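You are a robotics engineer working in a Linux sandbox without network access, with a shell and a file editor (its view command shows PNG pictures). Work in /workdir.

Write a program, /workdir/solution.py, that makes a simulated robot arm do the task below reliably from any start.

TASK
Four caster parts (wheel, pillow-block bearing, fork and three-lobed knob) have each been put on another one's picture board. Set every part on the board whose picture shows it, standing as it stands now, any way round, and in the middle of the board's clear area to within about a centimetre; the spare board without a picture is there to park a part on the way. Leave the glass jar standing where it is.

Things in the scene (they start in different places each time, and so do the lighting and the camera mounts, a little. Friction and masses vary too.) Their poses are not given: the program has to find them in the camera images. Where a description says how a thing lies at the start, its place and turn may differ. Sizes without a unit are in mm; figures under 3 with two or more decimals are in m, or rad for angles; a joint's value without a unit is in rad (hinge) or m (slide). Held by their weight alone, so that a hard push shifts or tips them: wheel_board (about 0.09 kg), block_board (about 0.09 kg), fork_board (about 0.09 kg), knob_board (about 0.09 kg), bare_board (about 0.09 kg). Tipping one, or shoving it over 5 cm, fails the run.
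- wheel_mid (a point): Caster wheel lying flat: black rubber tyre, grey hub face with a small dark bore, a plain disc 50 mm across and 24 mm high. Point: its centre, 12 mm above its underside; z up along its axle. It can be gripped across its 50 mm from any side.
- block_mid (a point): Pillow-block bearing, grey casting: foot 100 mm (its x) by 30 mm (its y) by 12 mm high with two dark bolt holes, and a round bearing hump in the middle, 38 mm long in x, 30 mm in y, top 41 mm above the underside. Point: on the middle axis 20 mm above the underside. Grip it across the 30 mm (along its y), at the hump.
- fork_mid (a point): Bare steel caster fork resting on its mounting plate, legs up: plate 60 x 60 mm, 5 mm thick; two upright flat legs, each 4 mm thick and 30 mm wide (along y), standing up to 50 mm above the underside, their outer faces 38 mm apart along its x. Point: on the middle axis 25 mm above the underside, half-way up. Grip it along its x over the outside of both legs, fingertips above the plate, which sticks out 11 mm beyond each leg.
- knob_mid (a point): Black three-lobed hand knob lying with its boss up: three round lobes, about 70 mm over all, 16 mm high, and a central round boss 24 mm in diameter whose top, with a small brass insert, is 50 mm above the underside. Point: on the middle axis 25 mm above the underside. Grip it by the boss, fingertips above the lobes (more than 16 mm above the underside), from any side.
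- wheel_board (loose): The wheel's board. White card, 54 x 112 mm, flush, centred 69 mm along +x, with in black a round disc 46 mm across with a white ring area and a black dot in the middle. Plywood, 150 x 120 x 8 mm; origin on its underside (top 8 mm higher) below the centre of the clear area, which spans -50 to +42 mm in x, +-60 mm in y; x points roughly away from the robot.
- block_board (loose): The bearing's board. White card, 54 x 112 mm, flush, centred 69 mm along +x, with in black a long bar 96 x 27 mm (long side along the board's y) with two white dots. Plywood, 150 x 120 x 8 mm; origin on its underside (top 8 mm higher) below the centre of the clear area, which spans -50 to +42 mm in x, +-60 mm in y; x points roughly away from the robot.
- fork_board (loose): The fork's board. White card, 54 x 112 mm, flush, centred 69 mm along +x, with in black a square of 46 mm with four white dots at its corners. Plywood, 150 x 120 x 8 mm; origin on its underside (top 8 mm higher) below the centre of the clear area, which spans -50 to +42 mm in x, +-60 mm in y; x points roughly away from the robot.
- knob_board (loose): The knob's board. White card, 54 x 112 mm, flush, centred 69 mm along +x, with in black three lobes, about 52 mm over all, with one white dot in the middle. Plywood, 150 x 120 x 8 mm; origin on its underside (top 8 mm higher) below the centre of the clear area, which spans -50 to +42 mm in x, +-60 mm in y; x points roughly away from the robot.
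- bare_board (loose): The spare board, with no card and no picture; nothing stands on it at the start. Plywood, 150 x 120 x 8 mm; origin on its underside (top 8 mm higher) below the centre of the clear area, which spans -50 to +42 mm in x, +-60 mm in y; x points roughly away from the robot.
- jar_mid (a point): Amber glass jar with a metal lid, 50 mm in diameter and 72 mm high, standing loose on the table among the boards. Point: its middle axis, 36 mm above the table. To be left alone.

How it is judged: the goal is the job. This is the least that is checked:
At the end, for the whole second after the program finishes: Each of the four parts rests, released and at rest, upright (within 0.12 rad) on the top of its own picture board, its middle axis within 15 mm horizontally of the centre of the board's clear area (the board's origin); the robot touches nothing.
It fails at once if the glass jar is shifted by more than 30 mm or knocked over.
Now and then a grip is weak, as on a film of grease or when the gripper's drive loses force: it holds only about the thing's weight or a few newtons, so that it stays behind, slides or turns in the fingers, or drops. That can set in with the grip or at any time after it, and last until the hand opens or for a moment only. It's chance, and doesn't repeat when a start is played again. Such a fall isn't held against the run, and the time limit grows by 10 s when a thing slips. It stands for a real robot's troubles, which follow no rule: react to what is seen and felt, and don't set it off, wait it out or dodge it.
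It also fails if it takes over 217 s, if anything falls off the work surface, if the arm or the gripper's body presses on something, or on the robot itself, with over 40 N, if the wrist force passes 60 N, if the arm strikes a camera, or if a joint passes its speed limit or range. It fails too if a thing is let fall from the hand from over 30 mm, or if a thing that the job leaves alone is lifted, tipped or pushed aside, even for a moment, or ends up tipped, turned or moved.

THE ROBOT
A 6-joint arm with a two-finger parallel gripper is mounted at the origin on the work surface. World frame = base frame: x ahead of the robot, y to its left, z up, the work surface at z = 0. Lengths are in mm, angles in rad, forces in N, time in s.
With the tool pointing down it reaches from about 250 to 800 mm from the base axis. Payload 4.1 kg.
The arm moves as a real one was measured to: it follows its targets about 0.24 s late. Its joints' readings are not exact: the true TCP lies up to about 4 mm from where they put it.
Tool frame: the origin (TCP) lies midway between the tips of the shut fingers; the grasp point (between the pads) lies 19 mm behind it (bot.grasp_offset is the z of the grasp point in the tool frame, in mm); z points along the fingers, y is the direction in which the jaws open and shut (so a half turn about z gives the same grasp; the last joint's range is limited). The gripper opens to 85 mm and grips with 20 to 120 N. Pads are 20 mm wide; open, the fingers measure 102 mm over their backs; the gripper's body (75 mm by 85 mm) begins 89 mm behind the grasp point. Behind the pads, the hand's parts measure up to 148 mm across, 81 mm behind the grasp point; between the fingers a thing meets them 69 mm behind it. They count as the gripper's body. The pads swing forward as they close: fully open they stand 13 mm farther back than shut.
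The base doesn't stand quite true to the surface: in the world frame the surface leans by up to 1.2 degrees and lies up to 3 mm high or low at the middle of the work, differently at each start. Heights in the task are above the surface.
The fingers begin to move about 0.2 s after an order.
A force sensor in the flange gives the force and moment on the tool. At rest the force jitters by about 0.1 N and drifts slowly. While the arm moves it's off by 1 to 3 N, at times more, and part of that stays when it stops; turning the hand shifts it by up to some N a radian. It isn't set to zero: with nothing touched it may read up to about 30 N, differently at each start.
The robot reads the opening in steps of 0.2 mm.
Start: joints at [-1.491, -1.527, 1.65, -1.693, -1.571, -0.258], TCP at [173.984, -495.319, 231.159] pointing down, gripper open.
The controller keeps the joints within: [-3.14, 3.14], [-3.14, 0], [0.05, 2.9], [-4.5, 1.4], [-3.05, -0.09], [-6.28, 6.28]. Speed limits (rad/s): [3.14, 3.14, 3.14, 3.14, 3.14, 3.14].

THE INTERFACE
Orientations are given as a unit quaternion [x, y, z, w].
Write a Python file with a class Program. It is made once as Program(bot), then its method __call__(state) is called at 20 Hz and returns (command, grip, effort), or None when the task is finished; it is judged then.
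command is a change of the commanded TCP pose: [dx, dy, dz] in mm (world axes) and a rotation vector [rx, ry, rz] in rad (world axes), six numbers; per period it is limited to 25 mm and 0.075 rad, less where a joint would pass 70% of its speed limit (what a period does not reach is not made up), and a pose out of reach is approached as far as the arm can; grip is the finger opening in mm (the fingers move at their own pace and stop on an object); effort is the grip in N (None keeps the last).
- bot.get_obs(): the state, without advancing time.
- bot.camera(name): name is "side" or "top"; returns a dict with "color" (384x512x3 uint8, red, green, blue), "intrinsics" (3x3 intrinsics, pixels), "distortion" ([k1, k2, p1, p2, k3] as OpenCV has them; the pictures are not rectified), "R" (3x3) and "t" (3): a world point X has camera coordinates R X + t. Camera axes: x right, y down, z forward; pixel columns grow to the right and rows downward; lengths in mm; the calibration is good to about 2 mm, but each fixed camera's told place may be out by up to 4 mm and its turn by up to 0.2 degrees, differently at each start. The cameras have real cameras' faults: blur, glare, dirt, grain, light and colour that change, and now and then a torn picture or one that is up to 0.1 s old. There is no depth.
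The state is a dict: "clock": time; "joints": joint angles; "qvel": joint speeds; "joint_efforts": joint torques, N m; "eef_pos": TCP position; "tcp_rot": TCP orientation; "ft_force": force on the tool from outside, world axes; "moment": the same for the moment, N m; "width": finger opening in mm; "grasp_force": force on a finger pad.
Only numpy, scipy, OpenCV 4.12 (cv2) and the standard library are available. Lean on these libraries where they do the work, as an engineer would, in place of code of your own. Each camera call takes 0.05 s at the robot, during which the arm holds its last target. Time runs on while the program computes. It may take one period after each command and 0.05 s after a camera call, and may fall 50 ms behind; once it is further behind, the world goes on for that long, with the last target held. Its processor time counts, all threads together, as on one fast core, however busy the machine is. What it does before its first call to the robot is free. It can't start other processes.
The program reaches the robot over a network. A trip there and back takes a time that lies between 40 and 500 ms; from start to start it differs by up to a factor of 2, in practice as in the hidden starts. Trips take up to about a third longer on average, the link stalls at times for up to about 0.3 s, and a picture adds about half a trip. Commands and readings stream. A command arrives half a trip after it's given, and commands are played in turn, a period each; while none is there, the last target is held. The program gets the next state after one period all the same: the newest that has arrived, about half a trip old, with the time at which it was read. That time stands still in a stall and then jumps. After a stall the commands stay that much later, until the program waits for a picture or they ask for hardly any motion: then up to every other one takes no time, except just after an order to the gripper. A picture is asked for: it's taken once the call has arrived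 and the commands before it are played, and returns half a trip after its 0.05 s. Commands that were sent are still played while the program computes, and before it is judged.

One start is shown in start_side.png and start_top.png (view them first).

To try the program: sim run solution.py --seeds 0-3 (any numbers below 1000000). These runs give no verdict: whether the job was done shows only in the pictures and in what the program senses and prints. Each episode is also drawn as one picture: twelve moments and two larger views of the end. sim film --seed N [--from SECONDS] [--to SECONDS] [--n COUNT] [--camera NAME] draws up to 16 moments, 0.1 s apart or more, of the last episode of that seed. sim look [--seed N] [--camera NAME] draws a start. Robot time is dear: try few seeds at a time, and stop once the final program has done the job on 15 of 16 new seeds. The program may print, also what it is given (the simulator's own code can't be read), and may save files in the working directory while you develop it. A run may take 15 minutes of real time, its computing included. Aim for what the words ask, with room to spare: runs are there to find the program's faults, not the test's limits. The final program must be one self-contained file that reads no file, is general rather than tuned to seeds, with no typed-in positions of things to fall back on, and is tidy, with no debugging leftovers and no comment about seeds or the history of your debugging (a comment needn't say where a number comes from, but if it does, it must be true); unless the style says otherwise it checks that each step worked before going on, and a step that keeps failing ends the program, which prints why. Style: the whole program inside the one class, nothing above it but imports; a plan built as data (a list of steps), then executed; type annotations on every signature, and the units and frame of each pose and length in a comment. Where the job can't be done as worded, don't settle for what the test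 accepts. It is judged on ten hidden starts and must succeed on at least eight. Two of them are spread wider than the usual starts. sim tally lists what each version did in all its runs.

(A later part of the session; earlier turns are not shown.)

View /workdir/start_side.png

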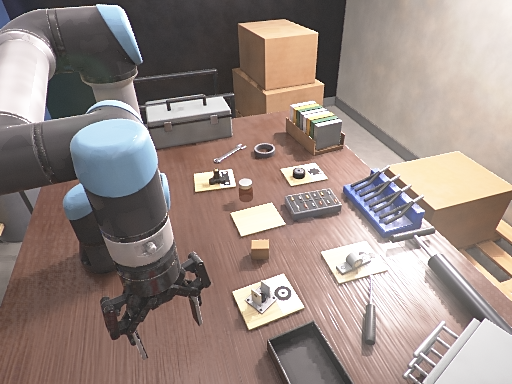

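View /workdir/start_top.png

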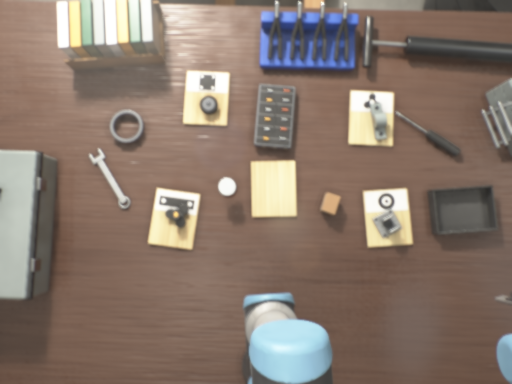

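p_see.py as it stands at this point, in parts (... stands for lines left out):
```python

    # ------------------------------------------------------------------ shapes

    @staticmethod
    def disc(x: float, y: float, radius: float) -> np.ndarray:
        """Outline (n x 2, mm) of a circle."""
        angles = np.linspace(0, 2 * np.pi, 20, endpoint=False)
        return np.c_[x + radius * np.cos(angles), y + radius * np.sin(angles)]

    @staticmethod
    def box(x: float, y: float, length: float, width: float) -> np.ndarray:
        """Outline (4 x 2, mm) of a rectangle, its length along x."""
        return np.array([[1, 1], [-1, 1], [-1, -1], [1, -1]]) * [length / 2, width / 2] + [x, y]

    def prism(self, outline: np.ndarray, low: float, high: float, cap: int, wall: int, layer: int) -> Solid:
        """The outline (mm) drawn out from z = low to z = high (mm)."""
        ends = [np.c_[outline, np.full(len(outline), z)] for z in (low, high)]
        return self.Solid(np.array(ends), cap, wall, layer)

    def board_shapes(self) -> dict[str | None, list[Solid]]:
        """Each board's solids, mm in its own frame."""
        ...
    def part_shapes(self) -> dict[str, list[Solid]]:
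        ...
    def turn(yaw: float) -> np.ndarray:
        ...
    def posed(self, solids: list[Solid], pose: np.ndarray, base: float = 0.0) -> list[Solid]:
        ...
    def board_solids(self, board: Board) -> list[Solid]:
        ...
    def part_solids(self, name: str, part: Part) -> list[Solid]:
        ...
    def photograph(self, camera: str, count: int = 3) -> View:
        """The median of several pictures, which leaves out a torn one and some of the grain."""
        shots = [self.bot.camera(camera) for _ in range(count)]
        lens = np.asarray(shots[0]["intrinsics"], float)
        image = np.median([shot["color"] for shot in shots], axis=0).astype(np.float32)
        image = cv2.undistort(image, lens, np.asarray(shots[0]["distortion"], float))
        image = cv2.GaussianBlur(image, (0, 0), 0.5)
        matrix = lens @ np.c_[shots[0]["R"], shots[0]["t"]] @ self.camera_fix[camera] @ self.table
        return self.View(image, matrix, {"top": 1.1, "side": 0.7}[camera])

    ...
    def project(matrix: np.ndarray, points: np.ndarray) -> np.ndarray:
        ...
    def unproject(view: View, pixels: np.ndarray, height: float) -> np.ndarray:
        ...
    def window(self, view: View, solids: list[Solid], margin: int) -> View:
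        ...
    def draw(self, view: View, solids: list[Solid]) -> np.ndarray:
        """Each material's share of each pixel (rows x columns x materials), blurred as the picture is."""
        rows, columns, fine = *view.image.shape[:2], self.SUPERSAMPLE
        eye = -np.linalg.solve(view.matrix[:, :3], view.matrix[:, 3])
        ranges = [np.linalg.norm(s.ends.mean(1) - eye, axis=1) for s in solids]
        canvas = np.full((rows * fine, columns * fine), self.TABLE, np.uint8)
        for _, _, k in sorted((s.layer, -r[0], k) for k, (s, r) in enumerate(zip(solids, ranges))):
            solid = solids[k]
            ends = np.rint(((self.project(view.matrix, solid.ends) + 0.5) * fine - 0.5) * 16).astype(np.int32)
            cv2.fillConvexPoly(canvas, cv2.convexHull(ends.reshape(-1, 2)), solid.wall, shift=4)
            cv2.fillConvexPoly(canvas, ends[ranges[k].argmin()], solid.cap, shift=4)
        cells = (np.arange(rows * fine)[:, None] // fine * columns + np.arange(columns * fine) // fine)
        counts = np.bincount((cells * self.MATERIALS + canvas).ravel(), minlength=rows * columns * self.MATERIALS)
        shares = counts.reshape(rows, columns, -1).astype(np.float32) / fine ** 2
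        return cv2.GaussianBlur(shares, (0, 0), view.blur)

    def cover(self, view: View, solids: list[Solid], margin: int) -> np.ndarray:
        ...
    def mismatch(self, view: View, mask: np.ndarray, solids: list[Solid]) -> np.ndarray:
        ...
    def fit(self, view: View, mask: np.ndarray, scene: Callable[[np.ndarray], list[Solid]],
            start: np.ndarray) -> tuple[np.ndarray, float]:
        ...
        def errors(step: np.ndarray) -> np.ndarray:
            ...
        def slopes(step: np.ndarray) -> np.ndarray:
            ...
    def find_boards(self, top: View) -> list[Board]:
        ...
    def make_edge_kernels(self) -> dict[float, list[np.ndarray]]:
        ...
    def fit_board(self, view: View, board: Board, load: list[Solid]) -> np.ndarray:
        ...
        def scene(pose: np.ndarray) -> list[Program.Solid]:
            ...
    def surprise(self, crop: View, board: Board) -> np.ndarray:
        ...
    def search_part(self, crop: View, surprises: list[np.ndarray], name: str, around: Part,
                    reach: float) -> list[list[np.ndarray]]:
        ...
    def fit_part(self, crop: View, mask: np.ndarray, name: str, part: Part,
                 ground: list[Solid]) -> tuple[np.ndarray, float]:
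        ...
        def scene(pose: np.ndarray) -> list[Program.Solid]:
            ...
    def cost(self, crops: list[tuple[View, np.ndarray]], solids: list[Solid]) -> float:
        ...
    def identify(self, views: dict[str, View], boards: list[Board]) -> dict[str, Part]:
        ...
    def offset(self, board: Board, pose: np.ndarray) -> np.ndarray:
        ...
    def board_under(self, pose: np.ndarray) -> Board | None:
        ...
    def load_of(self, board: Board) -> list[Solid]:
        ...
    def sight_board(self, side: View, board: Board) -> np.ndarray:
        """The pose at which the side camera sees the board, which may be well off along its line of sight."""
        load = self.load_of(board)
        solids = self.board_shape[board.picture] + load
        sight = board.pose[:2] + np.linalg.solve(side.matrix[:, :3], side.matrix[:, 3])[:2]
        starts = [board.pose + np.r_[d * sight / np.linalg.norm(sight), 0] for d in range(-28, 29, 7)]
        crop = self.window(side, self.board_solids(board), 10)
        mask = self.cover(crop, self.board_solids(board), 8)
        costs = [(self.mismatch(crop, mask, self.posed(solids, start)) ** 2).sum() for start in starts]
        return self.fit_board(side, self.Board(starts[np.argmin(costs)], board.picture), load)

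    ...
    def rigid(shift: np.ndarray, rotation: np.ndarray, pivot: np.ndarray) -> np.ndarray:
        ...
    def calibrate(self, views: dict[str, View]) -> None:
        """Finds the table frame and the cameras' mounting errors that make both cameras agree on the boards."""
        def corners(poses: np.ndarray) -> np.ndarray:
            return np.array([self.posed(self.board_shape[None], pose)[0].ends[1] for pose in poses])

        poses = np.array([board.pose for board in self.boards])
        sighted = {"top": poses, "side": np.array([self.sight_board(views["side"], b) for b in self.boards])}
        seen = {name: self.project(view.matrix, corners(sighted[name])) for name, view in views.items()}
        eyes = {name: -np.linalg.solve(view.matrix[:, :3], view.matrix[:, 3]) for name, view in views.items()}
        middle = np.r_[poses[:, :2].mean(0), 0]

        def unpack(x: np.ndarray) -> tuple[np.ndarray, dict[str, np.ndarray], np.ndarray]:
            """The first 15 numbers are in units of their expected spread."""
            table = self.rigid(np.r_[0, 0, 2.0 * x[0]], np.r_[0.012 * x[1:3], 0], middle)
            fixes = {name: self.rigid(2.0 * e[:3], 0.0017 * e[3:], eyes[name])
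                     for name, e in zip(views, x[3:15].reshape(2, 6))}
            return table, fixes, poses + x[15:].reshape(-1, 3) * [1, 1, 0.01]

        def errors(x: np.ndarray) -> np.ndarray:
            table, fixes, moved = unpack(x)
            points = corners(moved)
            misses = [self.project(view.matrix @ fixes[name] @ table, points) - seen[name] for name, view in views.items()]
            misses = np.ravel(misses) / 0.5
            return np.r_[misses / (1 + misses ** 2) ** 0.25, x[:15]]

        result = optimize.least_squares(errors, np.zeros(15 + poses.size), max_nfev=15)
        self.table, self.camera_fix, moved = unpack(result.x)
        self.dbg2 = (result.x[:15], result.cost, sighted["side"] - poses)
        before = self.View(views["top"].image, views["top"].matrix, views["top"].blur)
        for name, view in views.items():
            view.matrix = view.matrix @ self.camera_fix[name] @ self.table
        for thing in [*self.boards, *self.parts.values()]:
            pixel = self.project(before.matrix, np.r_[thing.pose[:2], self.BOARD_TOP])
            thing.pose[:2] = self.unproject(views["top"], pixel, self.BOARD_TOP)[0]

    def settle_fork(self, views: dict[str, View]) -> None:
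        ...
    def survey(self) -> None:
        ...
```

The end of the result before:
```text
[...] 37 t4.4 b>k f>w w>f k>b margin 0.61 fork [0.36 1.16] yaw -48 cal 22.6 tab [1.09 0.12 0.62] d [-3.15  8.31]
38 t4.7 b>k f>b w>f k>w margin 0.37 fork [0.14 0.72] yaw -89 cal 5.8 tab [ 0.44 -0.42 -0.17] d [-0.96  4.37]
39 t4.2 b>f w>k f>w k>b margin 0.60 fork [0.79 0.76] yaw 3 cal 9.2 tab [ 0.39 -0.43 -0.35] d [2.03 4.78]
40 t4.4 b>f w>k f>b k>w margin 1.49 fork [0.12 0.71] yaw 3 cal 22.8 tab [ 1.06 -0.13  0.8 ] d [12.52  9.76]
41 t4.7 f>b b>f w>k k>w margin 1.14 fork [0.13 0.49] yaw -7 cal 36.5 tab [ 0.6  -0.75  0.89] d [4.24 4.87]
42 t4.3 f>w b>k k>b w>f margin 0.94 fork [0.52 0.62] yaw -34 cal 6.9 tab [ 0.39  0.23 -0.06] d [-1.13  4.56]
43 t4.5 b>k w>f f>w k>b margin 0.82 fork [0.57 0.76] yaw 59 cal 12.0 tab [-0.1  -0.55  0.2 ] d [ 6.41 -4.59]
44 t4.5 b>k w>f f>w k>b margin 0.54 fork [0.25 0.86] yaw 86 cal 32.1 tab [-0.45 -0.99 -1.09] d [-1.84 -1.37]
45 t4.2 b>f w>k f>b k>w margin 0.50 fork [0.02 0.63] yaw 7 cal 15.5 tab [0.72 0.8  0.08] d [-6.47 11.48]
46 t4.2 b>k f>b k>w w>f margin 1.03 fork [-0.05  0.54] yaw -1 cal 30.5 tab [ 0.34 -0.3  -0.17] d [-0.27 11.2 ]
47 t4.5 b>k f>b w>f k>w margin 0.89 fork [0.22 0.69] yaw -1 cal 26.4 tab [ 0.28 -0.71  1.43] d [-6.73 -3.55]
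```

```bash
cd /workdir; cat > edit.py <<'E'
import re
class F:
    def __init__(s,p): s.p=p;s.s=open(p).read()
    def fn(s,name,new):
        m=re.search(r'\n    def '+name+r'\(.*?(?=\n\n    (def |@|# ---)|\Z)',s.s,re.S)
        s.s=s.s[:m.start()]+('\n'+new.strip('\n') if new else '')+s.s[m.end():]; s.s=s.s.replace('\n\n\n    def','\n\n    def'); s.save()
    def r(s,a,b):
        assert s.s.count(a)==1,(a,s.s.count(a)); s.s=s.s.replace(a,b); s.save()
    def save(s): open(s.p,'w').write(s.s.rstrip('\n')+'\n')
E
python3 - <<'E'
from edit import F
f=F('p_see.py')
f.r('''        matrix = lens @ np.c_[shots[0]["R"], shots[0]["t"]] @ self.camera_fix[camera] @ self.table
''','''        self.told[camera] = lens @ np.c_[shots[0]["R"], shots[0]["t"]]
        matrix = self.told[camera] @ self.camera_fix[camera] @ self.table
''')
f.r('''eyes = {name: -np.linalg.solve(view.matrix[:, :3], view.matrix[:, 3]) for name, view in views.items()}''','''eyes = {name: self.eye(matrix) for name, matrix in self.told.items()}''')
f.r('''[self.project(view.matrix @ fixes[name] @ table, points) - seen[name] for name, view in views.items()]''','''[self.project(self.told[name] @ fixes[name] @ table, points) - seen[name] for name in views]''')
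f.r('''        before = self.View(views["top"].image, views["top"].matrix, views["top"].blur)
''','''        before = views["top"].matrix
''')
f.r("self.project(before.matrix,","self.project(before,")
f.r("self.table, self.camera_fix, moved = unpack","self.table, self.camera_fix, _ = unpack")
f.r("view.matrix = view.matrix @ self.camera_fix[name]","view.matrix = self.told[name] @ self.camera_fix[name]")
f.r("eye = -np.linalg.solve(view.matrix[:, :3], view.matrix[:, 3])","eye = self.eye(view.matrix)")
f.r("board.pose[:2] + np.linalg.solve(side.matrix[:, :3], side.matrix[:, 3])[:2]","board.pose[:2] - self.eye(side.matrix)[:2]")
f.r('''    @staticmethod
    def unproject''','''    @staticmethod
    def eye(matrix: np.ndarray) -> np.ndarray:
        """Where the camera is, mm in the frame that the matrix projects from."""
        return -np.linalg.solve(matrix[:, :3], matrix[:, 3])

    @staticmethod
    def unproject''')
f.fn('survey','''
    def find_obstacles(self, top: View) -> np.ndarray:
        """Points (n x 2, mm, table frame) of whatever stands out from the table and isn't a board."""
        image = cv2.GaussianBlur(top.image, (0, 0), 1.0)
        solids = [solid for board in self.boards for solid in self.board_solids(board)]
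        solids += [solid for name, part in self.parts.items() for solid in self.part_solids(name, part)]
        boards = self.cover(top, solids, 3)
        bare = cv2.medianBlur(np.where(boards[..., None], np.median(image, axis=(0, 1)), image).astype(np.uint8), 61)
        change = image / (bare + 1.0)
        odd = (change.max(2) > 1.25) | (np.ptp(change, axis=2) > 0.2)
        odd = cv2.morphologyEx((odd & ~boards).astype(np.uint8), cv2.MORPH_OPEN, np.ones((3, 3), np.uint8))
        return self.unproject(top, np.argwhere(odd[::2, ::2])[:, ::-1] * 2, 50.0)

    def survey(self) -> None:
        """Finds the boards, their pictures, the parts, what stands around them and the table frame."""
        views = {name: self.photograph(name) for name in ("top", "side")}
        top = views["top"]
        self.boards, self.parts = self.find_boards(top), {}
        spreads = []
        for board in self.boards:
            board.pose = self.fit_board(top, board, [])
            crop = self.window(top, self.board_solids(board), 0)
            inner = self.draw(crop, self.board_solids(board))[..., self.WOOD] > 0.99
            spreads.append(crop.image[inner].std(0).sum())
        self.calibrate(views)
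        pictured = [self.boards[k] for k in np.argsort(spreads)[1:]]
        self.parts = self.identify(views, pictured)
        for board in self.boards:
            board.pose = self.fit_board(top, board, self.load_of(board))
        self.calibrate(views)  # again, now that the cards and parts can be drawn too
        self.settle_fork(views)
        self.obstacles = self.find_obstacles(top)
        self.views = views

    def locate(self, views: dict[str, View], name: str, around: Part, reach: float) -> Part:
        """The part, found within reach (mm) of around."""
        board = self.board_under(around.pose)
        ground = self.board_solids(board)
        room = self.posed([self.prism(self.disc(0, 0, reach + 50), 0, 35, self.WOOD, self.WOOD, 0)], around.pose)
        top = self.window(views["top"], room + ground, 4)
        mask = self.cover(top, ground, 3)
        trials = [self.Part(pose, around.base) for pose in self.search_part(top, [self.surprise(top, board)], name, around, reach)[0]]
        trials.append(around)
        part = trials[np.argmin([self.cost([(top, mask)], ground + self.part_solids(name, q)) for q in trials])]
        return self.Part(self.fit_part(top, mask, name, part, ground)[0], part.base)
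''')
E
cat > p_init.py <<'E'

    @dataclass(frozen=True)
    class Grip:
        width: float          # mm between the pads when the part is held
        opening: float        # mm between the pads on the way to it
        height: float         # mm from the part's underside up to the TCP
        axis: float | None    # rad from the part's x to the jaws' axis; None if any will do

    @dataclass
    class Step:
        action: str                         # "move"
        part: str | None = None
        board: "Program.Board | None" = None

    GRIPS = {"wheel": Grip(50, 76, 4, None), "block": Grip(30, 56, 9, np.pi / 2),
             "fork": Grip(38, 64, 14, 0.0), "knob": Grip(24, 54, 24, None)}
    EFFORT = 40.0
    PERIOD = 0.05
    CLEAR = 92.0
    Order = tuple[list[float], float, float]
    Script = Generator[Order, None, Any]

    def __init__(self, bot: Any) -> None:
        self.bot = bot
        self.board_shape, self.part_shape = self.board_shapes(), self.part_shapes()
        self.edge_kernels = self.make_edge_kernels()
        self.table = np.eye(4)
        self.camera_fix = {"top": np.eye(4), "side": np.eye(4)}
        self.told = {}
        self.bias = np.zeros(3)
        self.evidence = []
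        self.opening = 85.0
        self.script = self.run()

    def __call__(self, state: dict[str, Any]) -> Order | None:
        self.state = state
        try:
            return next(self.script, None)
        except RuntimeError as error:
            print(f"Stopped at {state['clock']:.0f} s: {error}")
            return None
E
cat > p_move.py <<'E'

    # ------------------------------------------------------------------ moving

    @staticmethod
    def wrap(angle: float, period: float = 2 * np.pi) -> float:
        """The angle (rad) brought to within half a period of zero."""
        return (angle + period / 2) % period - period / 2

    def hand(self) -> np.ndarray:
        """The measured hand; its yaw is counted on from the commanded one."""
        place = np.linalg.solve(self.table, np.r_[self.state["eef_pos"], 1])[:3]
        jaws = self.table[:3, :3].T @ Rotation.from_quat(self.state["tcp_rot"]).as_matrix()[:, 1]
        return np.r_[place, self.target[3] + self.wrap(np.arctan2(jaws[1], jaws[0]) - self.target[3])]

    def resync(self) -> None:
        """Takes the resting arm's measured pose for the commanded one."""
        self.sent = np.array(self.state["eef_pos"]), Rotation.from_quat(self.state["tcp_rot"])
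        self.target = self.hand()

    def order(self, hand: np.ndarray) -> Order:
        """The command that takes the commanded pose to this hand."""
        place = (self.table @ np.r_[hand[:3], 1])[:3]
        attitude = Rotation.from_matrix(self.table[:3, :3] @ self.turn(hand[3] - np.pi / 2) @ np.diag([-1, 1, -1]))
        command = np.r_[place - self.sent[0], (attitude * self.sent[1].inv()).as_rotvec()]
        self.sent, self.target = (place, attitude), hand.copy()
        return command.tolist(), self.opening, self.EFFORT

    def pause(self, seconds: float) -> Script:
        for _ in range(round(seconds / self.PERIOD)):
            yield self.order(self.target)

    def glide(self, goal: np.ndarray, speed: float) -> Script:
        """Moves smoothly to the goal hand on an arc about the base, at up to speed (mm/s)."""
        start, end = (np.array([np.hypot(h[0], h[1]), np.arctan2(h[1], h[0]), h[2], h[3]]) for h in (self.target, goal))
        way = np.abs(end - start)
        length = np.linalg.norm([way[0], way[1] * max(start[0], end[0]), way[2]])
        seconds = max(np.pi / 2 * max(length / speed, way[3] / 1.3, way[1] / 1.3), np.sqrt(length / 250), self.PERIOD)
        for phase in np.linspace(0, np.pi, int(np.ceil(seconds / self.PERIOD)) + 1)[1:]:
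            radius, bearing, z, yaw = start + (end - start) * (1 - np.cos(phase)) / 2
            yield self.order(np.array([radius * np.cos(bearing), radius * np.sin(bearing), z, yaw]))

    def settle(self, tolerance: float = 1.0) -> Script:
        """Waits until the arm is within tolerance (mm) of its target, making up any motion that was cut short."""
        goal = self.target
        for _ in range(3):
            deadline = self.state["clock"] + 2.0
            while self.state["clock"] < deadline or np.abs(self.state["qvel"]).max() > 0.02:
                miss = self.hand() - goal
                if np.linalg.norm(miss[:3]) < tolerance and abs(miss[3]) < 0.02:
                    return
                yield self.order(goal)
            self.log("resync", miss)
            self.resync()
            yield from self.glide(goal, 100.0)
        raise RuntimeError(f"the arm does not get to {goal[:3].round()}")

    def at_height(self, z: float) -> np.ndarray:
        """The commanded hand, raised or lowered to z (mm, table frame)."""
        return np.array([*self.target[:2], z, self.target[3]])

    def set_fingers(self, opening: float) -> Script:
        """Orders the opening (mm) and waits until the fingers have reached it or stand still."""
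        self.opening = opening
        start, widths = self.state["clock"], {}
        while self.state["clock"] < start + 3.0:
            yield self.order(self.target)
            now, width = self.state["clock"], self.state["width"]
            widths[now] = width
            recent = [w for t, w in widths.items() if t > now - 0.22]
            moved = abs(width - next(iter(widths.values()))) > 2 or now > start + 1.5
            if abs(width - opening) < 1.5 or (moved and len(recent) > 2 and np.ptp(recent) < 0.3):
                return

    def touch_down(self, lowest: float) -> Script:
        """Sinks slowly until the tool feels support; returns the TCP's height (mm) there, or None at lowest."""
        yield from self.settle(0.5)
        rest = []
        for _ in range(5):
            yield self.order(self.target)
            rest.append(self.state["ft_force"][2])
        while self.hand()[2] > lowest + 0.5:
            if self.state["ft_force"][2] - np.median(rest) > 4.0:
                height = self.hand()[2]
                yield self.order(self.at_height(height + 0.3))
                return height
            yield self.order(self.at_height(max(self.target[2] - 0.25, self.hand()[2] - 2.5, lowest)))
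        return None

    # ------------------------------------------------------------------ steps

    def jaw_yaw(self, place: np.ndarray, preferred: float) -> float:
        """The yaw (rad) of the jaws' axis at place (mm) that keeps the fingers clear of things, near the preferred."""
        yaws = preferred + np.linspace(-np.pi / 2, np.pi / 2, 12, endpoint=False)
        costs = []
        for yaw in yaws:
            local = np.abs((self.obstacles - place[:2]) @ self.turn(yaw)[:2, :2])
            gaps = np.linalg.norm(np.maximum(local - [70, 20], 0), axis=1)
            costs.append(np.exp(-gaps / 12).sum() + 0.5 * (yaw - preferred) ** 2)
        return yaws[np.argmin(costs)]

    def hand_over(self, place: np.ndarray, z: float, yaw: float) -> np.ndarray:
        """The hand over a place seen by the cameras, z mm above the table, jaws along yaw or its opposite."""
        neutral = np.arctan2(place[1], place[0]) + self.wrist
        return np.r_[np.r_[place[:2], z] + self.bias, neutral + self.wrap(yaw - neutral, np.pi)]

    def probe(self, board: Board) -> Script:
        """Touches the board with the shut fingers, which tells the arm's error in height."""
        self.opening = 0.0
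        yield from self.glide(self.hand_over(board.pose, self.CLEAR + 20, board.pose[2]), 450.0)
        yield from self.settle(3.0)
        yield from self.glide(self.at_height(self.BOARD_TOP + 11), 200.0)
        height = yield from self.touch_down(self.BOARD_TOP - 14)
        if height is None:
            raise RuntimeError("the spare board is not where it was seen")
        self.bias[2] = height - self.BOARD_TOP
        self.log("probe", self.bias[2])
        yield from self.glide(self.at_height(self.CLEAR + 20), 250.0)

    def pick(self, name: str) -> Script:
        """Grips the part; returns whether the fingers stopped at its width."""
        part, grip = self.parts[name], self.GRIPS[name]
        yaw = self.jaw_yaw(part.pose, 0.0) if grip.axis is None else part.pose[2] + grip.axis
        self.opening = grip.opening
        yield from self.glide(self.hand_over(part.pose, self.CLEAR + 10, yaw), 450.0)
        yield from self.settle(3.0)
        yield from self.glide(self.at_height(part.base + grip.height + self.bias[2]), 150.0)
        yield from self.settle()
        yield from self.set_fingers(0.0)
        self.log("grip", name, self.state["width"], self.state["grasp_force"])
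        return abs(self.state["width"] - grip.width) < 4

    def let_go(self, name: str) -> Script:
        yield from self.set_fingers(self.GRIPS[name].opening)
        yield from self.glide(self.at_height(self.CLEAR + 20), 200.0)

    def move(self, name: str, board: Board) -> Script:
        grip = self.GRIPS[name]
        if not (yield from self.pick(name)):
            yield from self.let_go(name)
            return
        picked, used = self.target[3], self.bias[:2].copy()
        yield from self.glide(self.at_height(self.CLEAR + grip.height + self.bias[2]), 150.0)
        yaw = self.jaw_yaw(board.pose, board.pose[2])
        yield from self.glide(self.hand_over(board.pose, self.CLEAR + grip.height, yaw), 300.0)
        yield from self.settle(3.0)
        level = self.BOARD_TOP + grip.height + self.bias[2]
        yield from self.glide(self.at_height(level + 5), 100.0)
        height = yield from self.touch_down(level - 8)
        self.log("down", None if height is None else height - level, self.state["width"])
        placed = self.target[3]
        yield from self.let_go(name)
        part = self.parts[name]
        self.parts[name] = self.Part(np.r_[board.pose[:2], part.pose[2] + placed - picked], self.BOARD_TOP)
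        yield from self.glide(self.lookout, 480.0)
        yield from self.settle(20.0)
        views = {"top": self.photograph("top")}
        self.parts[name] = self.locate(views, name, self.parts[name], 25.0)
        board.pose = self.fit_board(views["top"], board, self.load_of(board))
        miss = self.parts[name].pose[:2] - board.pose[:2]
        across = [self.turn(a)[:2, 1] for a in (placed, picked)]
        mix = np.eye(2) - np.outer(*across)
        self.evidence.append((mix, mix @ used - miss))
        mixes, sums = zip(*self.evidence, (0.35 * np.eye(2), np.zeros(2)))
        self.bias[:2] = np.linalg.lstsq(np.vstack(mixes), np.concatenate(sums))[0]
        self.log("placed", name, miss, "turn", placed - picked, "bias", self.bias)

    def plan(self) -> list[Step]:
        """The moves that bring every part to its board, by way of the spare where two parts block each other."""
        homes = {board.picture: board for board in self.boards}
        where = {name: self.board_under(part.pose) for name, part in self.parts.items()}
        astray = [name for name in ("block", "fork", "wheel", "knob") if where[name] is not homes[name]]
        steps = []
        while astray:
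            ready = [name for name in astray if all(board is not homes[name] for board in where.values())]
            name = (ready or astray)[0]
            where[name] = homes[name if ready else None]
            steps.append(self.Step("move", name, where[name]))
            if ready:
                astray.remove(name)
        return steps

    def run(self) -> Script:
        self.survey()
        self.log("survey", self.dbg2[0][:3], self.dbg2[1])
        self.target = np.zeros(4)
        self.resync()
        self.lookout = self.target
        self.wrist = self.target[3] - np.arctan2(self.target[1], self.target[0])
        yield from self.probe(next(b for b in self.boards if b.picture is None))
        for step in self.plan():
            yield from self.move(step.part, step.board)
E
cat > p_dev.py <<'E'


import pickle as _pk
_P=Program
class Program(_P):
    def __init__(s,bot):
        s.tr=[];s.pics=[];s.logs=[]
        class B:
            def camera(_,n):
                c=bot.camera(n);s.pics.append((s.state['clock'],n,c));return c
            def get_obs(_): return bot.get_obs()
        super().__init__(B())
    def log(s,*a):
        np.set_printoptions(precision=1,suppress=True)
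        print('%.1f'%s.state['clock'],*[round(float(x),2) if isinstance(x,float) else x for x in a])
    def __call__(s,st):
        r=None
        try:
            r=super().__call__(st)
            if r is not None: s.tr.append((st,r,s.target.copy(),s.hand()))
            return r
        finally:
            if r is None or (len(s.tr)%600==0):
                k='%d'%(abs(s.pics[0][2]['t'][0])*1000)
                if r is None:
                    print('KEY',k)
                    _pk.dump((s.tr,s.pics),open('/workdir/runs/k%s.pkl'%k,'wb'))
E
cat > dorun.sh <<'E'
mkdir -p runs; sim run ${2:-dev.py} --seeds $1 | awk '/^seed/{s=$2; sub(":","",s)} /KEY/{system("mv runs/k"$2".pkl runs/s"s".pkl");next} {print}'
E
cat p_head.py p_init.py p_see.py p_move.py > per.py; cat per.py p_dev.py > dev.py;  export OMP_NUM_THREADS=1 OPENBLAS_NUM_THREADS=1; python3 off.py 0 48 | cut -d' ' -f1,2,7-; time bash dorun.sh 0-1
```

```text
0 t4.4 margin 1.20 fork [0.13 0.5 ] yaw 13 cal 3.5 tab [-0.3   0.72 -0.15] d [0.58 1.32]
1 t4.6 margin 0.64 fork [0.35 0.73] yaw 85 cal 7.4 tab [-1.12  0.23  0.97] d [-0.49 -7.95]
2 t4.5 margin 0.45 fork [0.28 0.52] yaw 18 cal 5.7 tab [-0.28  0.67 -0.61] d [1.16 3.52]
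3 t4.6 margin 0.80 fork [0.34 0.7 ] yaw 52 cal 7.1 tab [-1.13 -0.12 -0.48] d [-0.05 -1.77]
4 t4.5 margin 0.97 fork [0.12 0.29] yaw 33 cal 4.9 tab [ 0.56 -0.06  0.33] d [0.44 0.18]
5 t4.6 margin 0.46 fork [0.12 0.52] yaw -11 cal 3.6 tab [-0.48  1.13 -0.21] d [0.29 1.21]
6 t4.3 margin 0.77 fork [0.25 0.12] yaw -75 cal 4.1 tab [1.49 0.38 0.28] d [-1.97 -9.41]
7 t4.7 margin 0.86 fork [0.33 0.71] yaw -8 cal 4.2 tab [-0.08  0.86 -0.41] d [1.12 3.08]
8 t4.6 margin 0.86 fork [0.21 0.94] yaw 14 cal 6.4 tab [-0.36 -0.01  0.18] d [-0.96 -5.8 ]
9 t4.4 margin 0.32 fork [0.43 0.54] yaw -21 cal 4.6 tab [-0.03 -0.12  0.59] d [0.63 0.36]
10 t4.4 margin 0.68 fork [0.23 0.52] yaw 23 cal 3.8 tab [0.96 0.45 0.46] d [0.22 0.71]
11 t4.4 margin 0.30 fork [-0.03  0.96] yaw -71 cal 2.2 tab [-0.06 -0.05 -0.24] d [0.57 0.63]
12 t4.5 margin 0.80 fork [0.41 0.78] yaw -58 cal 9.3 tab [ 0.14 -0.35 -0.78] d [-1.35 -2.44]
13 t4.5 margin 0.96 fork [0.3  0.71] yaw -1 cal 2.5 tab [-0.23  0.4   0.46] d [-1.39 -0.01]
14 t4.6 margin 0.39 fork [0.61 0.88] yaw 61 cal 5.5 tab [-0.96 -0.41 -0.27] d [1.52 0.39]
15 t4.5 margin 0.53 fork [0.22 0.51] yaw -4 cal 4.4 tab [-1.2   0.85 -0.19] d [-0.45 -0.05]
16 t4.5 margin 0.48 fork [0.63 0.55] yaw 61 cal 3.6 tab [ 0.63 -0.41 -0.08] d [ 1.31 -0.67]
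17 t4.6 margin 0.67 fork [0.23 0.28] yaw -69 cal 9.2 tab [-0.45  0.88 -0.26] d [ -3.82 -14.92]
18 t4.4 margin 0.40 fork [ 0.27 -0.1 ] yaw -21 cal 3.5 tab [ 0.47  0.36 -0.79] d [1.34 0.54]
19 t4.5 margin 0.42 fork [0.11 0.36] yaw -55 cal 8.2 tab [-0.89  0.8  -0.28] d [-0.35 -3.18]
20 t4.6 margin 0.77 fork [0.23 0.52] yaw 41 cal 6.0 tab [ 0.42 -0.98 -0.49] d [ -3.42 -10.16]
21 t4.8 margin 1.00 fork [0.15 0.58] yaw -13 cal 4.6 tab [-0.92 -0.37  0.59] d [ 0.2  -0.02]
22 t4.9 margin 0.78 fork [0.21 0.92] yaw -13 cal 5.6 tab [ 0.3  -0.23  0.03] d [-1.18 -2.91]
23 t4.8 margin 0.55 fork [0.06 0.61] yaw -6 cal 7.9 tab [ 0.54 -0.27 -0.38] d [-2.47 -6.36]
24 t4.7 margin 1.14 fork [0.36 0.86] yaw -40 cal 11.1 tab [-2.04  0.68 -0.38] d [-0.19 -3.86]
25 t4.8 margin 0.52 fork [0.28 0.06] yaw -17 cal 4.5 tab [ 0.72 -0.11 -0.03] d [-1.8  -5.65]
26 t5.0 margin 0.82 fork [0.13 0.22] yaw -9 cal 7.4 tab [-0.33 -0.37 -0.06] d [ 2.2 -2.9]
27 t4.6 margin 1.26 fork [0.03 0.58] yaw -3 cal 5.0 tab [-0.27  0.68 -0.42] d [1.21 0.85]
28 t5.1 margin 1.06 fork [0.36 0.58] yaw -72 cal 3.0 tab [-0.32  0.   -0.52] d [1.01 0.43]
29 t5.0 margin 0.79 fork [0.65 1.02] yaw -79 cal 5.6 tab [ 0.44 -0.61  0.33] d [-1.12 -6.44]
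30 t4.9 margin 0.78 fork [-0.    0.55] yaw -89 cal 3.1 tab [-0.19 -0.4  -0.55] d [ 1.39 -1.35]
31 t4.8 margin 0.62 fork [0.48 0.58] yaw -75 cal 9.3 tab [-1.07  0.47 -0.77] d [0.85 3.18]
32 t4.7 margin 0.41 fork [0.47 0.78] yaw -12 cal 4.6 tab [-0.36  0.25 -0.56] d [0.87 2.11]
33 t4.7 margin 1.33 fork [0.39 0.64] yaw 70 cal 3.3 tab [-0.7  -0.25  0.73] d [0.96 0.32]
34 t4.7 margin 0.46 fork [0.1  0.57] yaw -45 cal 5.3 tab [0.59 0.2  0.17] d [ -3.48 -11.61]
35 t4.9 margin 0.73 fork [0.27 0.59] yaw 6 cal 4.3 tab [-1.02  0.26  0.12] d [-1.03 -0.32]
36 t4.7 margin 0.62 fork [0.22 0.6 ] yaw 2 cal 4.0 tab [ 0.95 -0.03  0.25] d [0.13 0.44]
37 t5.0 margin 0.61 fork [0.4 1.2] yaw -48 cal 8.5 tab [ 0.34 -0.81  0.2 ] d [-2.17 -9.97]
38 t4.7 margin 0.37 fork [0.12 0.79] yaw -89 cal 4.9 tab [ 0.47 -0.37 -0.36] d [ 1.62 -0.06]
39 t4.6 margin 0.60 fork [0.73 0.77] yaw 3 cal 6.0 tab [-0.46  0.4  -0.63] d [-1.59 -6.23]
40 t4.8 margin 1.49 fork [0.11 0.7 ] yaw 3 cal 6.7 tab [ 1.24 -0.28  0.81] d [1.25 0.36]
41 t5.1 margin 1.14 fork [0.15 0.75] yaw -7 cal 6.5 tab [-0.34 -0.95  0.1 ] d [ 0.14 -5.18]
42 t4.9 margin 0.94 fork [0.54 0.63] yaw -34 cal 4.6 tab [ 0.63  0.6  -0.06] d [2.42 1.71]
43 t5.1 margin 0.82 fork [0.56 0.75] yaw 59 cal 4.8 tab [-0.42 -0.42 -0.08] d [1.01 0.33]
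44 t4.8 margin 0.54 fork [0.25 0.84] yaw 86 cal 4.1 tab [-0.64 -0.94 -0.86] d [-0.75 -3.38]
45 t4.7 margin 0.50 fork [0.01 0.67] yaw 7 cal 6.5 tab [1.01 0.15 0.14] d [-1.41 -3.74]
46 t4.8 margin 1.03 fork [-0.04  0.54] yaw -1 cal 31.6 tab [ 0.76 -0.16  0.07] d [-1.11  4.53]
47 t4.9 margin 0.89 fork [0.28 0.75] yaw -1 cal 10.0 tab [-1.37 -0.3   0.36] d [-0.74 -6.43]
seed 0: ran (137.37 s, 5.17 s of it while the program computed)
  peaks (forces smoothed over 0.04 s; joint_speed as a share of its limit): {'wrist_N': 34.02, 'joint_speed': 0.44}
  printed:
    0.0 survey [-0.2  1.  -0.2] 3.54
    15.1 probe 0.44
    20.9 grip block 28.22 41.54
    30.1 down -1.4 28.22
    36.0 placed block [-0.8 -2. ] turn 0.72 bias [0.1 2.6 0.4]
    43.6 grip fork 36.38 42.41
    52.6 down 1.23 36.38
    55.6 placed fork [2.3 7.4] turn -3.62 bias [-1.1 -1.3  0.4]
    63.6 grip block 28.05 43.53
    69.7 down 1.59 28.05
    75.1 placed block [-0.8 -0.1] turn 0.21 bias [-0.8 -1.2  0.4]
    82.3 grip wheel 47.09 39.04
    89.5 down -1.01 46.75
    95.2 placed wheel [-1.1  0.6] turn 0.15 bias [-0.6 -1.2  0.4]
    101.5 grip knob 21.08 41.61
    109.8 down 1.37 21.08
    114.4 placed knob [0.5 0.6] turn 3.03 bias [-0.7 -1.4  0.4]
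    122.5 grip wheel 46.75 41.25
    130.9 down 1.48 46.75
    134.9 placed wheel [-0.4  2.3] turn -3.29 bias [-0.6 -1.7  0.4]
seed 1: ran (107.15 s, 5.28 s of it while the program computed)
  peaks (forces smoothed over 0.04 s; joint_speed as a share of its limit): {'wrist_N': 20.6, 'joint_speed': 0.37}
  printed:
    0.0 survey [-0.5  0.3  1.4] 7.48
    13.0 probe 0.58
    19.3 grip block 28.05 42.34
    26.8 down 1.4 28.05
    30.4 placed block [-4.1  6.6] turn -2.53 bias [ 3.5 -4.7  0.6]
    35.3 grip knob 21.25 40.5
    43.7 down -0.93 21.25
    48.3 placed knob [-0.7  0.3] turn 2.86 bias [ 3.9 -4.8  0.6]
    56.1 grip wheel 46.58 41.38
    63.8 down 4.1 46.58
    66.7 placed wheel [ 1.9 -0.2] turn -3.0 bias [ 3.3 -4.7  0.6]
    73.5 grip fork 36.21 42.28
    79.8 down -0.16 36.21
    85.1 placed fork [ 1.6 -1.5] turn -0.66 bias [ 3.4 -4.6  0.6]
    91.1 grip block 28.05 43.29
    99.8 down -1.31 28.05
    104.8 placed block [-1.4 -1.3] turn 3.14 bias [ 3.6 -4.5  0.6]
seed 0 drawn, picture: /workdir/pics/film_54_0.png
seed 1 drawn, picture: /workdir/pics/film_54_1.png
2 run

real	2m12.650s
user	0m0.031s
sys	0m0.025s
```

View /workdir/pics/film_54_0.png

```bash
cd /workdir; python3 -c "import matplotlib" ; cat > tr.py <<'E'
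import pickle,sys,numpy as np
np.set_printoptions(precision=1,suppress=True,linewidth=200)
tr,_=pickle.load(open(f'runs/s{sys.argv[1]}.pkl','rb'))
a,b=map(float,sys.argv[2:4]);k=int(sys.argv[4]) if len(sys.argv)>4 else 1
for st,r,t,h in [x for x in tr if a<=x[0]['clock']<=b][::k]:
    print('%.2f'%st['clock'],t[:3],h[:3]-t[:3],st['ft_force'],'w%.1f g%.0f'%(st['width'],st['grasp_force']),r[1])
E
python3 tr.py 0 11.5 15.8 2; echo;  python3 tr.py 0 19.5 31.5 3
```

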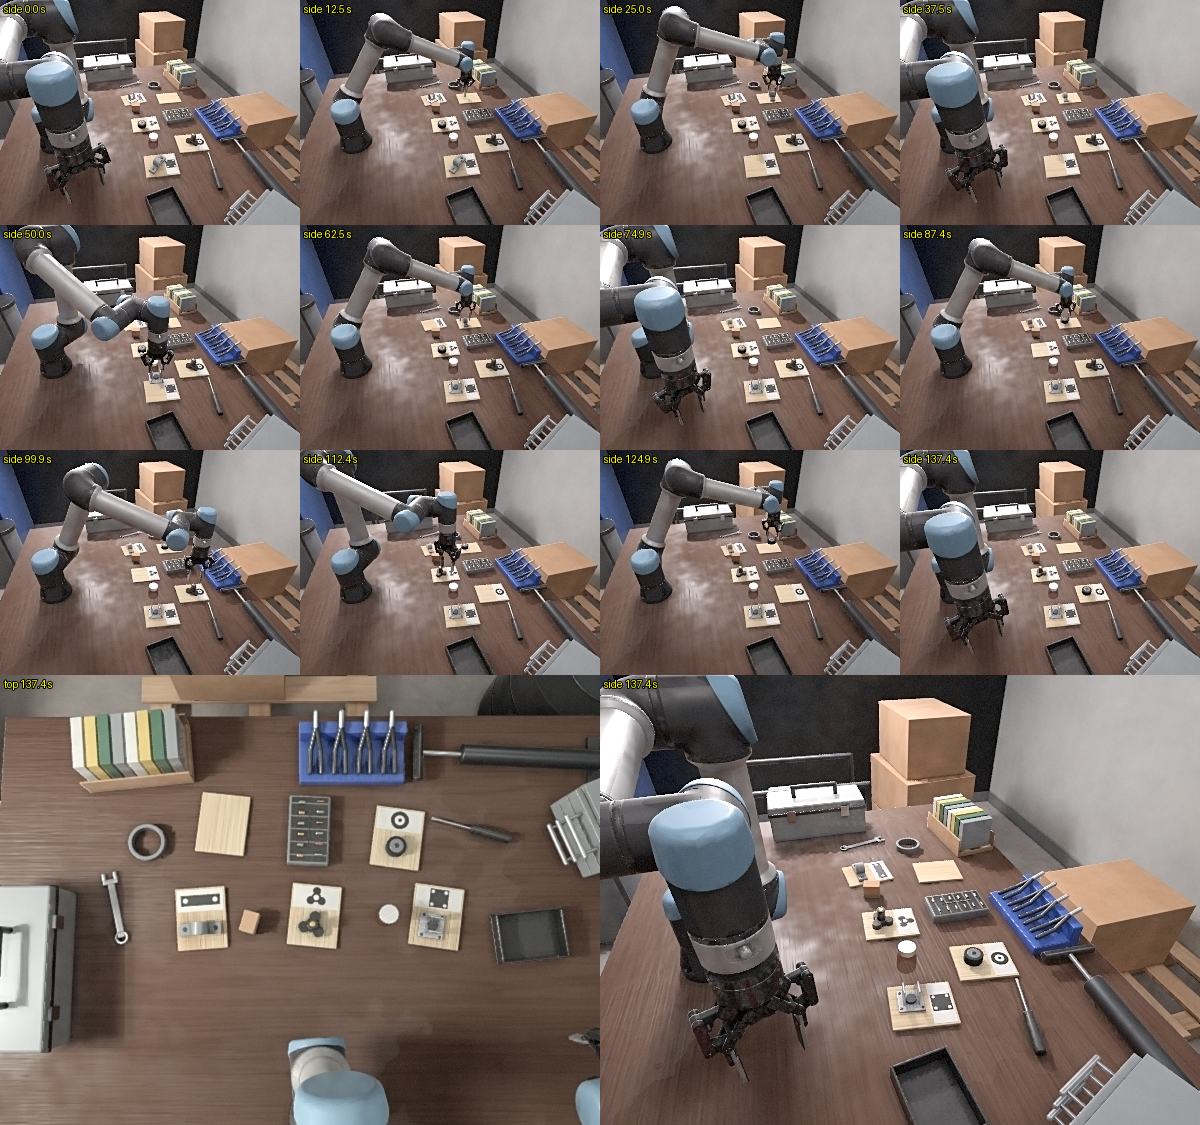

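```text
11.51 [676.8 244.6  19. ] [ 0.5  0.1 56.7] [ -1.5  -5.  -12.7] w0.0 g0 0.0
11.62 [676.8 244.6  19. ] [ 0.5  0.1 38.4] [ -2.   -5.4 -12.1] w0.0 g0 0.0
11.71 [676.8 244.6  19. ] [ 0.4  0.  24.4] [ -1.7  -5.2 -12.2] w0.0 g0 0.0
11.81 [676.8 244.6  19. ] [ 0.1  0.  12.6] [ -1.9  -5.2 -12.6] w0.0 g0 0.0
11.92 [676.8 244.6  19. ] [ 0.1 -0.   5.6] [ -1.   -5.  -12.1] w0.0 g0 0.0
11.99 [676.8 244.6  19. ] [-0.  -0.   3.1] [ -1.5  -5.  -12.3] w0.0 g0 0.0
12.11 [676.8 244.6  19. ] [-0.  -0.   1.2] [ -1.5  -5.1 -12. ] w0.0 g0 0.0
12.22 [676.8 244.6  19. ] [-0.   0.   0.5] [ -1.8  -4.8 -12.1] w0.0 g0 0.0
12.32 [676.8 244.6  19. ] [-0.  -0.   0.2] [ -1.7  -4.8 -12.2] w0.0 g0 0.0
12.42 [676.8 244.6  19. ] [-0.  -0.   0.1] [ -1.9  -4.8 -12.2] w0.0 g0 0.0
12.51 [676.8 244.6  18.5] [-0.  -0.   0.5] [ -1.7  -4.7 -12.1] w0.0 g0 0.0
12.61 [676.8 244.6  18. ] [-0. -0.  1.] [ -1.7  -4.9 -12. ] w0.0 g0 0.0
12.71 [676.8 244.6  17.5] [-0.  -0.   1.5] [ -1.6  -4.8 -12. ] w0.0 g0 0.0
12.81 [676.8 244.6  17. ] [0. 0. 2.] [ -1.4  -4.4 -12. ] w0.0 g0 0.0
12.92 [676.8 244.6  16.5] [0.  0.  2.2] [ -1.7  -5.  -12.1] w0.0 g0 0.0
13.02 [676.8 244.6  16. ] [ 0.  -0.   2.3] [ -1.3  -5.1 -12. ] w0.0 g0 0.0
13.11 [676.8 244.6  15.5] [-0.   0.   2.4] [ -1.5  -4.8 -12. ] w0.0 g0 0.0
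13.22 [676.8 244.6  15. ] [-0.   0.   2.4] [ -1.6  -5.1 -11.9] w0.0 g0 0.0
13.31 [676.8 244.6  14.5] [ 0.  -0.   2.4] [ -1.6  -5.2 -12.1] w0.0 g0 0.0
13.40 [676.8 244.6  14. ] [-0.   0.   2.5] [ -1.9  -5.1 -12. ] w0.0 g0 0.0
13.51 [676.8 244.6  13.6] [-0.  -0.   2.4] [ -1.9  -4.8 -11.9] w0.0 g0 0.0
13.62 [676.8 244.6  13.1] [-0.  -0.   2.4] [ -1.8  -4.9 -12.1] w0.0 g0 0.0
13.72 [676.8 244.6  12.6] [-0.  -0.   2.4] [ -1.8  -5.  -12.1] w0.0 g0 0.0
13.82 [676.8 244.6  12.1] [0.  0.  2.4] [ -1.5  -5.1 -12.1] w0.0 g0 0.0
13.91 [676.8 244.6  11.6] [-0.  -0.   2.5] [ -1.8  -4.9 -11.7] w0.0 g0 0.0
14.01 [676.8 244.6  11.1] [-0.  -0.   2.5] [ -1.9  -4.8 -11.8] w0.0 g0 0.0
14.12 [676.8 244.6  10.6] [-0.   0.   2.4] [ -1.6  -5.1 -11.8] w0.0 g0 0.0
14.21 [676.8 244.6  10.1] [-0.  -0.   2.5] [ -1.7  -4.9 -11.8] w0.0 g0 0.0
14.31 [676.8 244.6   9.6] [-0.  -0.   2.5] [ -1.8  -4.9 -11.9] w0.0 g0 0.0
14.42 [676.8 244.6   9.1] [-0.   0.   2.4] [ -1.6  -4.8 -11.8] w0.0 g0 0.0
14.51 [676.8 244.6   8.6] [-0.  -0.   2.5] [ -1.7  -4.9 -11.7] w0.0 g0 0.0
14.61 [676.8 244.6   8.1] [-0.  -0.   2.5] [ -1.7  -5.2 -12. ] w0.0 g0 0.0
14.71 [676.8 244.6   7.6] [-0.  -0.   2.5] [ -1.6  -5.  -12.1] w0.0 g0 0.0
14.79 [676.8 244.6   7.1] [-0.  -0.   2.5] [ -1.7  -5.1 -12.1] w0.0 g0 0.0
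14.92 [676.8 244.6   6.6] [-0.  -0.   2.4] [ -1.5  -5.3 -12.2] w0.0 g0 0.0
15.02 [676.8 244.6   6.1] [-0.  -0.   2.4] [ -2.3  -5.2 -10.4] w0.0 g1 0.0
15.11 [676.8 244.6  10.2] [ 0.1  0.  -1.8] [-4.1 -5.6 -5.4] w-0.0 g3 0.0
15.22 [676.8 244.6  21.7] [  0.3   0.1 -13.4] [-5.2 -5.9 -1.4] w-0.0 g5 0.0
15.31 [676.8 244.6  42.1] [  0.5   0.1 -33.8] [-6.4 -6.2  2.4] w-0.0 g7 0.0
15.40 [676.8 244.6  66.6] [  0.5   0.1 -58.2] [-4.1 -5.6 -3.2] w0.0 g4 0.0
15.50 [676.8 244.6  89.7] [ -0.   -0.  -80.5] [ -1.7  -5.3 -13. ] w0.0 g0 0.0
15.62 [676.8 244.6 106.1] [ -0.2  -0.1 -89.3] [ -0.6  -5.1 -13.2] w0.0 g0 0.0
15.70 [676.8 244.6 112. ] [ -0.   -0.  -84.1] [ -1.7  -4.9 -13.2] w0.0 g0 0.0

19.57 [ 453.5 -281.    17.4] [ 0.3 -0.3 34.2] [ -4.2  -1.2 -12.2] w55.9 g0 56
19.72 [ 453.5 -281.    17.4] [ 0.2 -0.2 16.7] [ -4.8  -1.  -12.3] w55.9 g0 56
19.85 [ 453.5 -281.    17.4] [ 0.  -0.1  6.8] [ -4.7  -1.1 -12.7] w55.9 g0 56
20.01 [ 453.5 -281.    17.4] [-0.  0.  2.] [ -4.4  -0.7 -12.3] w55.9 g0 56
20.17 [ 453.5 -281.    17.4] [-0.   0.   0.5] [ -4.3  -0.8 -11.9] w55.9 g0 0.0
20.31 [ 453.5 -281.    17.4] [-0.   0.   0.2] [ -4.4  -0.6 -12. ] w55.9 g0 0.0
20.47 [ 453.5 -281.    17.4] [-0. -0.  0.] [ -4.3  -1.  -12. ] w55.9 g0 0.0
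20.62 [ 453.5 -281.    17.4] [-0. -0.  0.] [ -4.2  -0.8 -12.2] w43.9 g0 0.0
20.76 [ 453.5 -281.    17.4] [ 0.3 -0.3  0.4] [-4.3 -0.7 -7.7] w28.2 g41 0.0
20.90 [ 453.5 -281.    17.4] [ 0.3 -0.3  0.4] [-4.1 -0.7 -7.1] w28.2 g42 0.0
21.06 [ 453.5 -281.    23.1] [ 0.3 -0.3 -5.2] [-4.2 -0.8 -7. ] w28.2 g42 0.0
21.21 [ 453.5 -281.    38.4] [  0.3  -0.3 -20.6] [-4.3 -0.7 -7.2] w28.2 g42 0.0
21.37 [ 453.5 -281.    59.4] [ -0.1   0.  -41.4] [ -4.4  -0.6 -15.4] w28.2 g41 0.0
21.52 [ 453.5 -281.    80.4] [ -0.3   0.2 -57.3] [ -4.5  -0.9 -16.3] w28.2 g41 0.0
21.66 [ 453.5 -281.    95.8] [ -0.2   0.1 -60.8] [ -4.5  -0.2 -16.6] w28.2 g41 0.0
21.81 [ 453.5 -281.   101.4] [  0.   -0.  -48.4] [ -4.   -0.6 -16.1] w28.2 g41 0.0
21.95 [ 455.3 -279.6  101.4] [ -1.7  -1.5 -30. ] [ -4.3  -0.5 -15.6] w28.2 g41 0.0
22.12 [ 460.6 -275.5  101.4] [ -7.   -5.7 -12.5] [ -4.   -1.  -15.3] w28.2 g41 0.0
22.26 [ 469.4 -268.5  101.4] [-15.7 -12.4  -4.6] [ -4.6  -1.  -15.3] w28.2 g41 0.0
22.42 [ 481.3 -258.4  101.4] [-25.9 -21.   -1.5] [ -4.8  -1.  -15.7] w28.2 g41 0.0
22.57 [ 495.9 -245.2  101.4] [-36.  -30.7  -0.6] [ -4.8  -1.4 -15.1] w28.2 g41 0.0
22.70 [ 512.8 -228.5  101.4] [-46.1 -41.9  -0.4] [ -4.7  -1.2 -15.4] w28.2 g41 0.0
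22.87 [ 531.4 -208.4  101.4] [-52.8 -52.   -0.3] [ -4.   -0.7 -15.6] w28.2 g41 0.0
23.00 [ 551.  -184.8  101.4] [-60.3 -64.9  -0.3] [ -5.4  -1.9 -15.4] w28.2 g41 0.0
23.16 [ 571.  -157.8  101.4] [-63.4 -75.9  -0.2] [ -5.3  -1.4 -15.3] w28.2 g41 0.0
23.30 [ 590.5 -127.5  101.4] [-66.1 -88.5  -0.2] [ -4.3  -2.2 -14.8] w28.2 g41 0.0
23.46 [609.  -94.4 101.4] [-64.4 -98.2  -0.2] [ -4.2  -2.7 -15.1] w28.2 g41 0.0
23.62 [625.8 -59.  101.4] [ -60.4 -106.4   -0.2] [ -3.8  -2.6 -15.5] w28.2 g41 0.0
23.77 [640.5 -22.1 101.4] [ -55.6 -114.2   -0.2] [ -4.2  -2.2 -14.8] w28.2 g41 0.0
23.92 [652.8  15.6 101.4] [ -49.1 -119.8   -0.2] [ -3.1  -4.1 -15.9] w28.2 g41 0.0
24.06 [662.4  53.1 101.4] [ -42.4 -124.7   -0.2] [ -3.9  -3.2 -16.3] w28.2 g41 0.0
24.06 [669.5  89.4 101.4] [ -49.5 -161.1   -0.2] [ -3.9  -3.2 -16.3] w28.2 g41 0.0
24.36 [674.3 123.7 101.4] [ -26.4 -123.8   -0.2] [ -3.3  -2.3 -15.2] w28.2 g41 0.0
24.52 [677.  155.  101.4] [ -22.9 -134.2   -0.3] [ -3.5  -5.6 -15.1] w28.2 g41 0.0
24.66 [678.2 182.6 101.4] [ -18.3 -139.8   -0.3] [ -3.1  -4.1 -15.2] w28.2 g41 0.0
24.81 [678.3 205.7 101.4] [ -11.7 -131.6   -0.3] [ -3.5  -4.4 -15.5] w28.2 g41 0.0
24.96 [677.9 223.8 101.4] [  -5.8 -116.3   -0.3] [ -2.5  -4.1 -15.7] w28.2 g41 0.0
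25.10 [677.3 236.4 101.4] [ -1.8 -98.6  -0.3] [ -2.5  -4.4 -15.8] w28.2 g41 0.0
25.26 [676.9 243.3 101.4] [  0.7 -74.8  -0.3] [ -1.8  -5.5 -15.3] w28.2 g41 0.0
25.39 [676.8 244.6 101.4] [  1.3 -53.7  -0.4] [ -2.2  -4.8 -15.5] w28.2 g41 0.0
25.56 [676.8 244.6 101.4] [  1.2 -30.8  -0.4] [ -1.6  -4.7 -16. ] w28.2 g41 0.0
25.72 [676.8 244.6 101.4] [  0.6 -15.1  -0.4] [ -2.5  -4.5 -15.4] w28.2 g41 0.0
25.86 [676.8 244.6 101.4] [ 0.2 -6.3 -0.4] [ -1.8  -4.7 -15.4] w28.2 g41 0.0
26.02 [676.8 244.6 100.2] [-0.1 -1.9  0.8] [ -1.7  -5.1 -15.2] w28.2 g41 0.0
26.15 [676.8 244.6  93.9] [-0.2 -0.7  7.1] [ -1.6  -5.5 -15.5] w28.2 g41 0.0
26.32 [676.8 244.6  83.1] [-0.2 -0.2 17.8] [ -1.7  -5.5 -15.5] w28.2 g41 0.0
26.46 [676.8 244.6  69.3] [-0.1 -0.1 30.1] [ -1.7  -5.3 -15. ] w28.2 g41 0.0
26.62 [676.8 244.6  54.5] [-0.2 -0.  39.1] [ -2.   -4.9 -15. ] w28.2 g41 0.0
26.76 [676.8 244.6  40.8] [-0.1 -0.  44. ] [ -1.8  -5.5 -15.3] w28.2 g41 0.0
26.92 [676.8 244.6  30. ] [-0.1 -0.  41.5] [ -1.7  -4.7 -15.3] w28.2 g41 0.0
26.92 [676.8 244.6  23.7] [-0.1 -0.  47.8] [ -1.7  -4.7 -15.3] w28.2 g41 0.0
27.21 [676.8 244.6  22.4] [-0.2 -0.  23.1] [ -2.1  -5.  -15.7] w28.2 g41 0.0
27.36 [676.8 244.6  22.4] [-0.2 -0.  16.3] [ -1.8  -5.  -15.1] w28.2 g41 0.0
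27.51 [676.8 244.6  22.4] [-0.2 -0.   9.6] [ -1.2  -4.5 -14.7] w28.2 g41 0.0
27.66 [676.8 244.6  22.4] [-0.3 -0.   3.7] [ -1.6  -4.7 -15.3] w28.2 g41 0.0
27.82 [676.8 244.6  22.4] [-0.3 -0.   0.8] [ -1.7  -5.  -15.1] w28.2 g41 0.0
27.96 [676.8 244.6  22.4] [-0.3 -0.   0. ] [ -1.9  -5.  -15.3] w28.2 g41 0.0
28.12 [676.8 244.6  22.4] [-0.3 -0.  -0.3] [ -2.   -4.9 -15. ] w28.2 g41 0.0
28.26 [676.8 244.6  21.7] [-0.3 -0.   0.4] [ -1.9  -4.7 -15.3] w28.2 g41 0.0
28.42 [676.8 244.6  20.9] [-0.3 -0.   1.1] [ -2.   -4.7 -14.8] w28.2 g41 0.0
28.42 [676.8 244.6  20.2] [-0.3 -0.   1.9] [ -2.   -4.7 -14.8] w28.2 g41 0.0
28.71 [676.8 244.6  19.4] [-0.2 -0.   2. ] [ -1.6  -4.7 -15.2] w28.2 g41 0.0
28.86 [676.8 244.6  18.7] [-0.3 -0.   2.5] [ -1.6  -4.5 -15. ] w28.2 g41 0.0
29.01 [676.8 244.6  18.3] [-0.2 -0.   2.5] [ -1.5  -4.6 -14.9] w28.2 g41 0.0
29.16 [676.8 244.6  17.7] [-0.2 -0.   2.5] [ -1.4  -5.2 -14.9] w28.2 g41 0.0
29.31 [676.8 244.6  17. ] [-0.2 -0.   2.5] [ -1.7  -4.9 -15. ] w28.2 g41 0.0
29.46 [676.8 244.6  16.3] [-0.3 -0.   2.5] [ -1.8  -4.8 -15.2] w28.2 g41 0.0
29.62 [676.8 244.6  15.7] [-0.2 -0.   2.4] [ -2.   -4.8 -15.3] w28.2 g41 0.0
29.75 [676.8 244.6  15.1] [-0.3 -0.   2.5] [ -1.4  -4.6 -15.2] w28.2 g41 0.0
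29.92 [676.8 244.6  14.3] [-0.3 -0.   2.5] [ -1.7  -4.6 -15.1] w28.2 g41 0.0
30.06 [676.8 244.6  13.7] [-0.2 -0.   2.5] [ -1.7  -5.1 -13.8] w28.2 g41 0.0
30.15 [676.8 244.6  16.3] [-0.1 -0.  -0.3] [ -2.9  -5.4 -10.1] w28.2 g41 56
30.36 [676.8 244.6  16.3] [ 0.2  0.1 -0.4] [-4.9 -5.9 -2.5] w28.2 g42 56
30.51 [676.8 244.6  16.3] [ 0.5  0.1 -0.5] [-6.4 -6.2  3.1] w28.2 g43 56
30.66 [676.8 244.6  16.3] [ 0.4  0.1 -0.4] [-1.1 -4.9 -7.4] w28.2 g42 56
30.82 [676.8 244.6  16.3] [-0.  -0.  -0.4] [ -1.7  -5.1 -11.9] w41.7 g0 56
30.95 [676.8 244.6  20. ] [ 0.  -0.  -3.8] [ -1.8  -5.  -11.7] w55.9 g0 56
31.11 [676.8 244.6  37.6] [ -0.   -0.  -21.3] [ -1.6  -5.1 -12.1] w55.9 g0 56
31.27 [676.8 244.6  64.2] [ -0.   -0.  -47.8] [ -1.5  -5.1 -12.2] w55.9 g0 56
31.42 [676.8 244.6  90.7] [ -0.1  -0.1 -71.8] [ -1.6  -5.2 -13.1] w55.9 g0 56
Traceback (most recent call last):
  File "<string>", line 1, in <module>
    import matplotlib
ModuleNotFoundError: No module named 'matplotlib'
```

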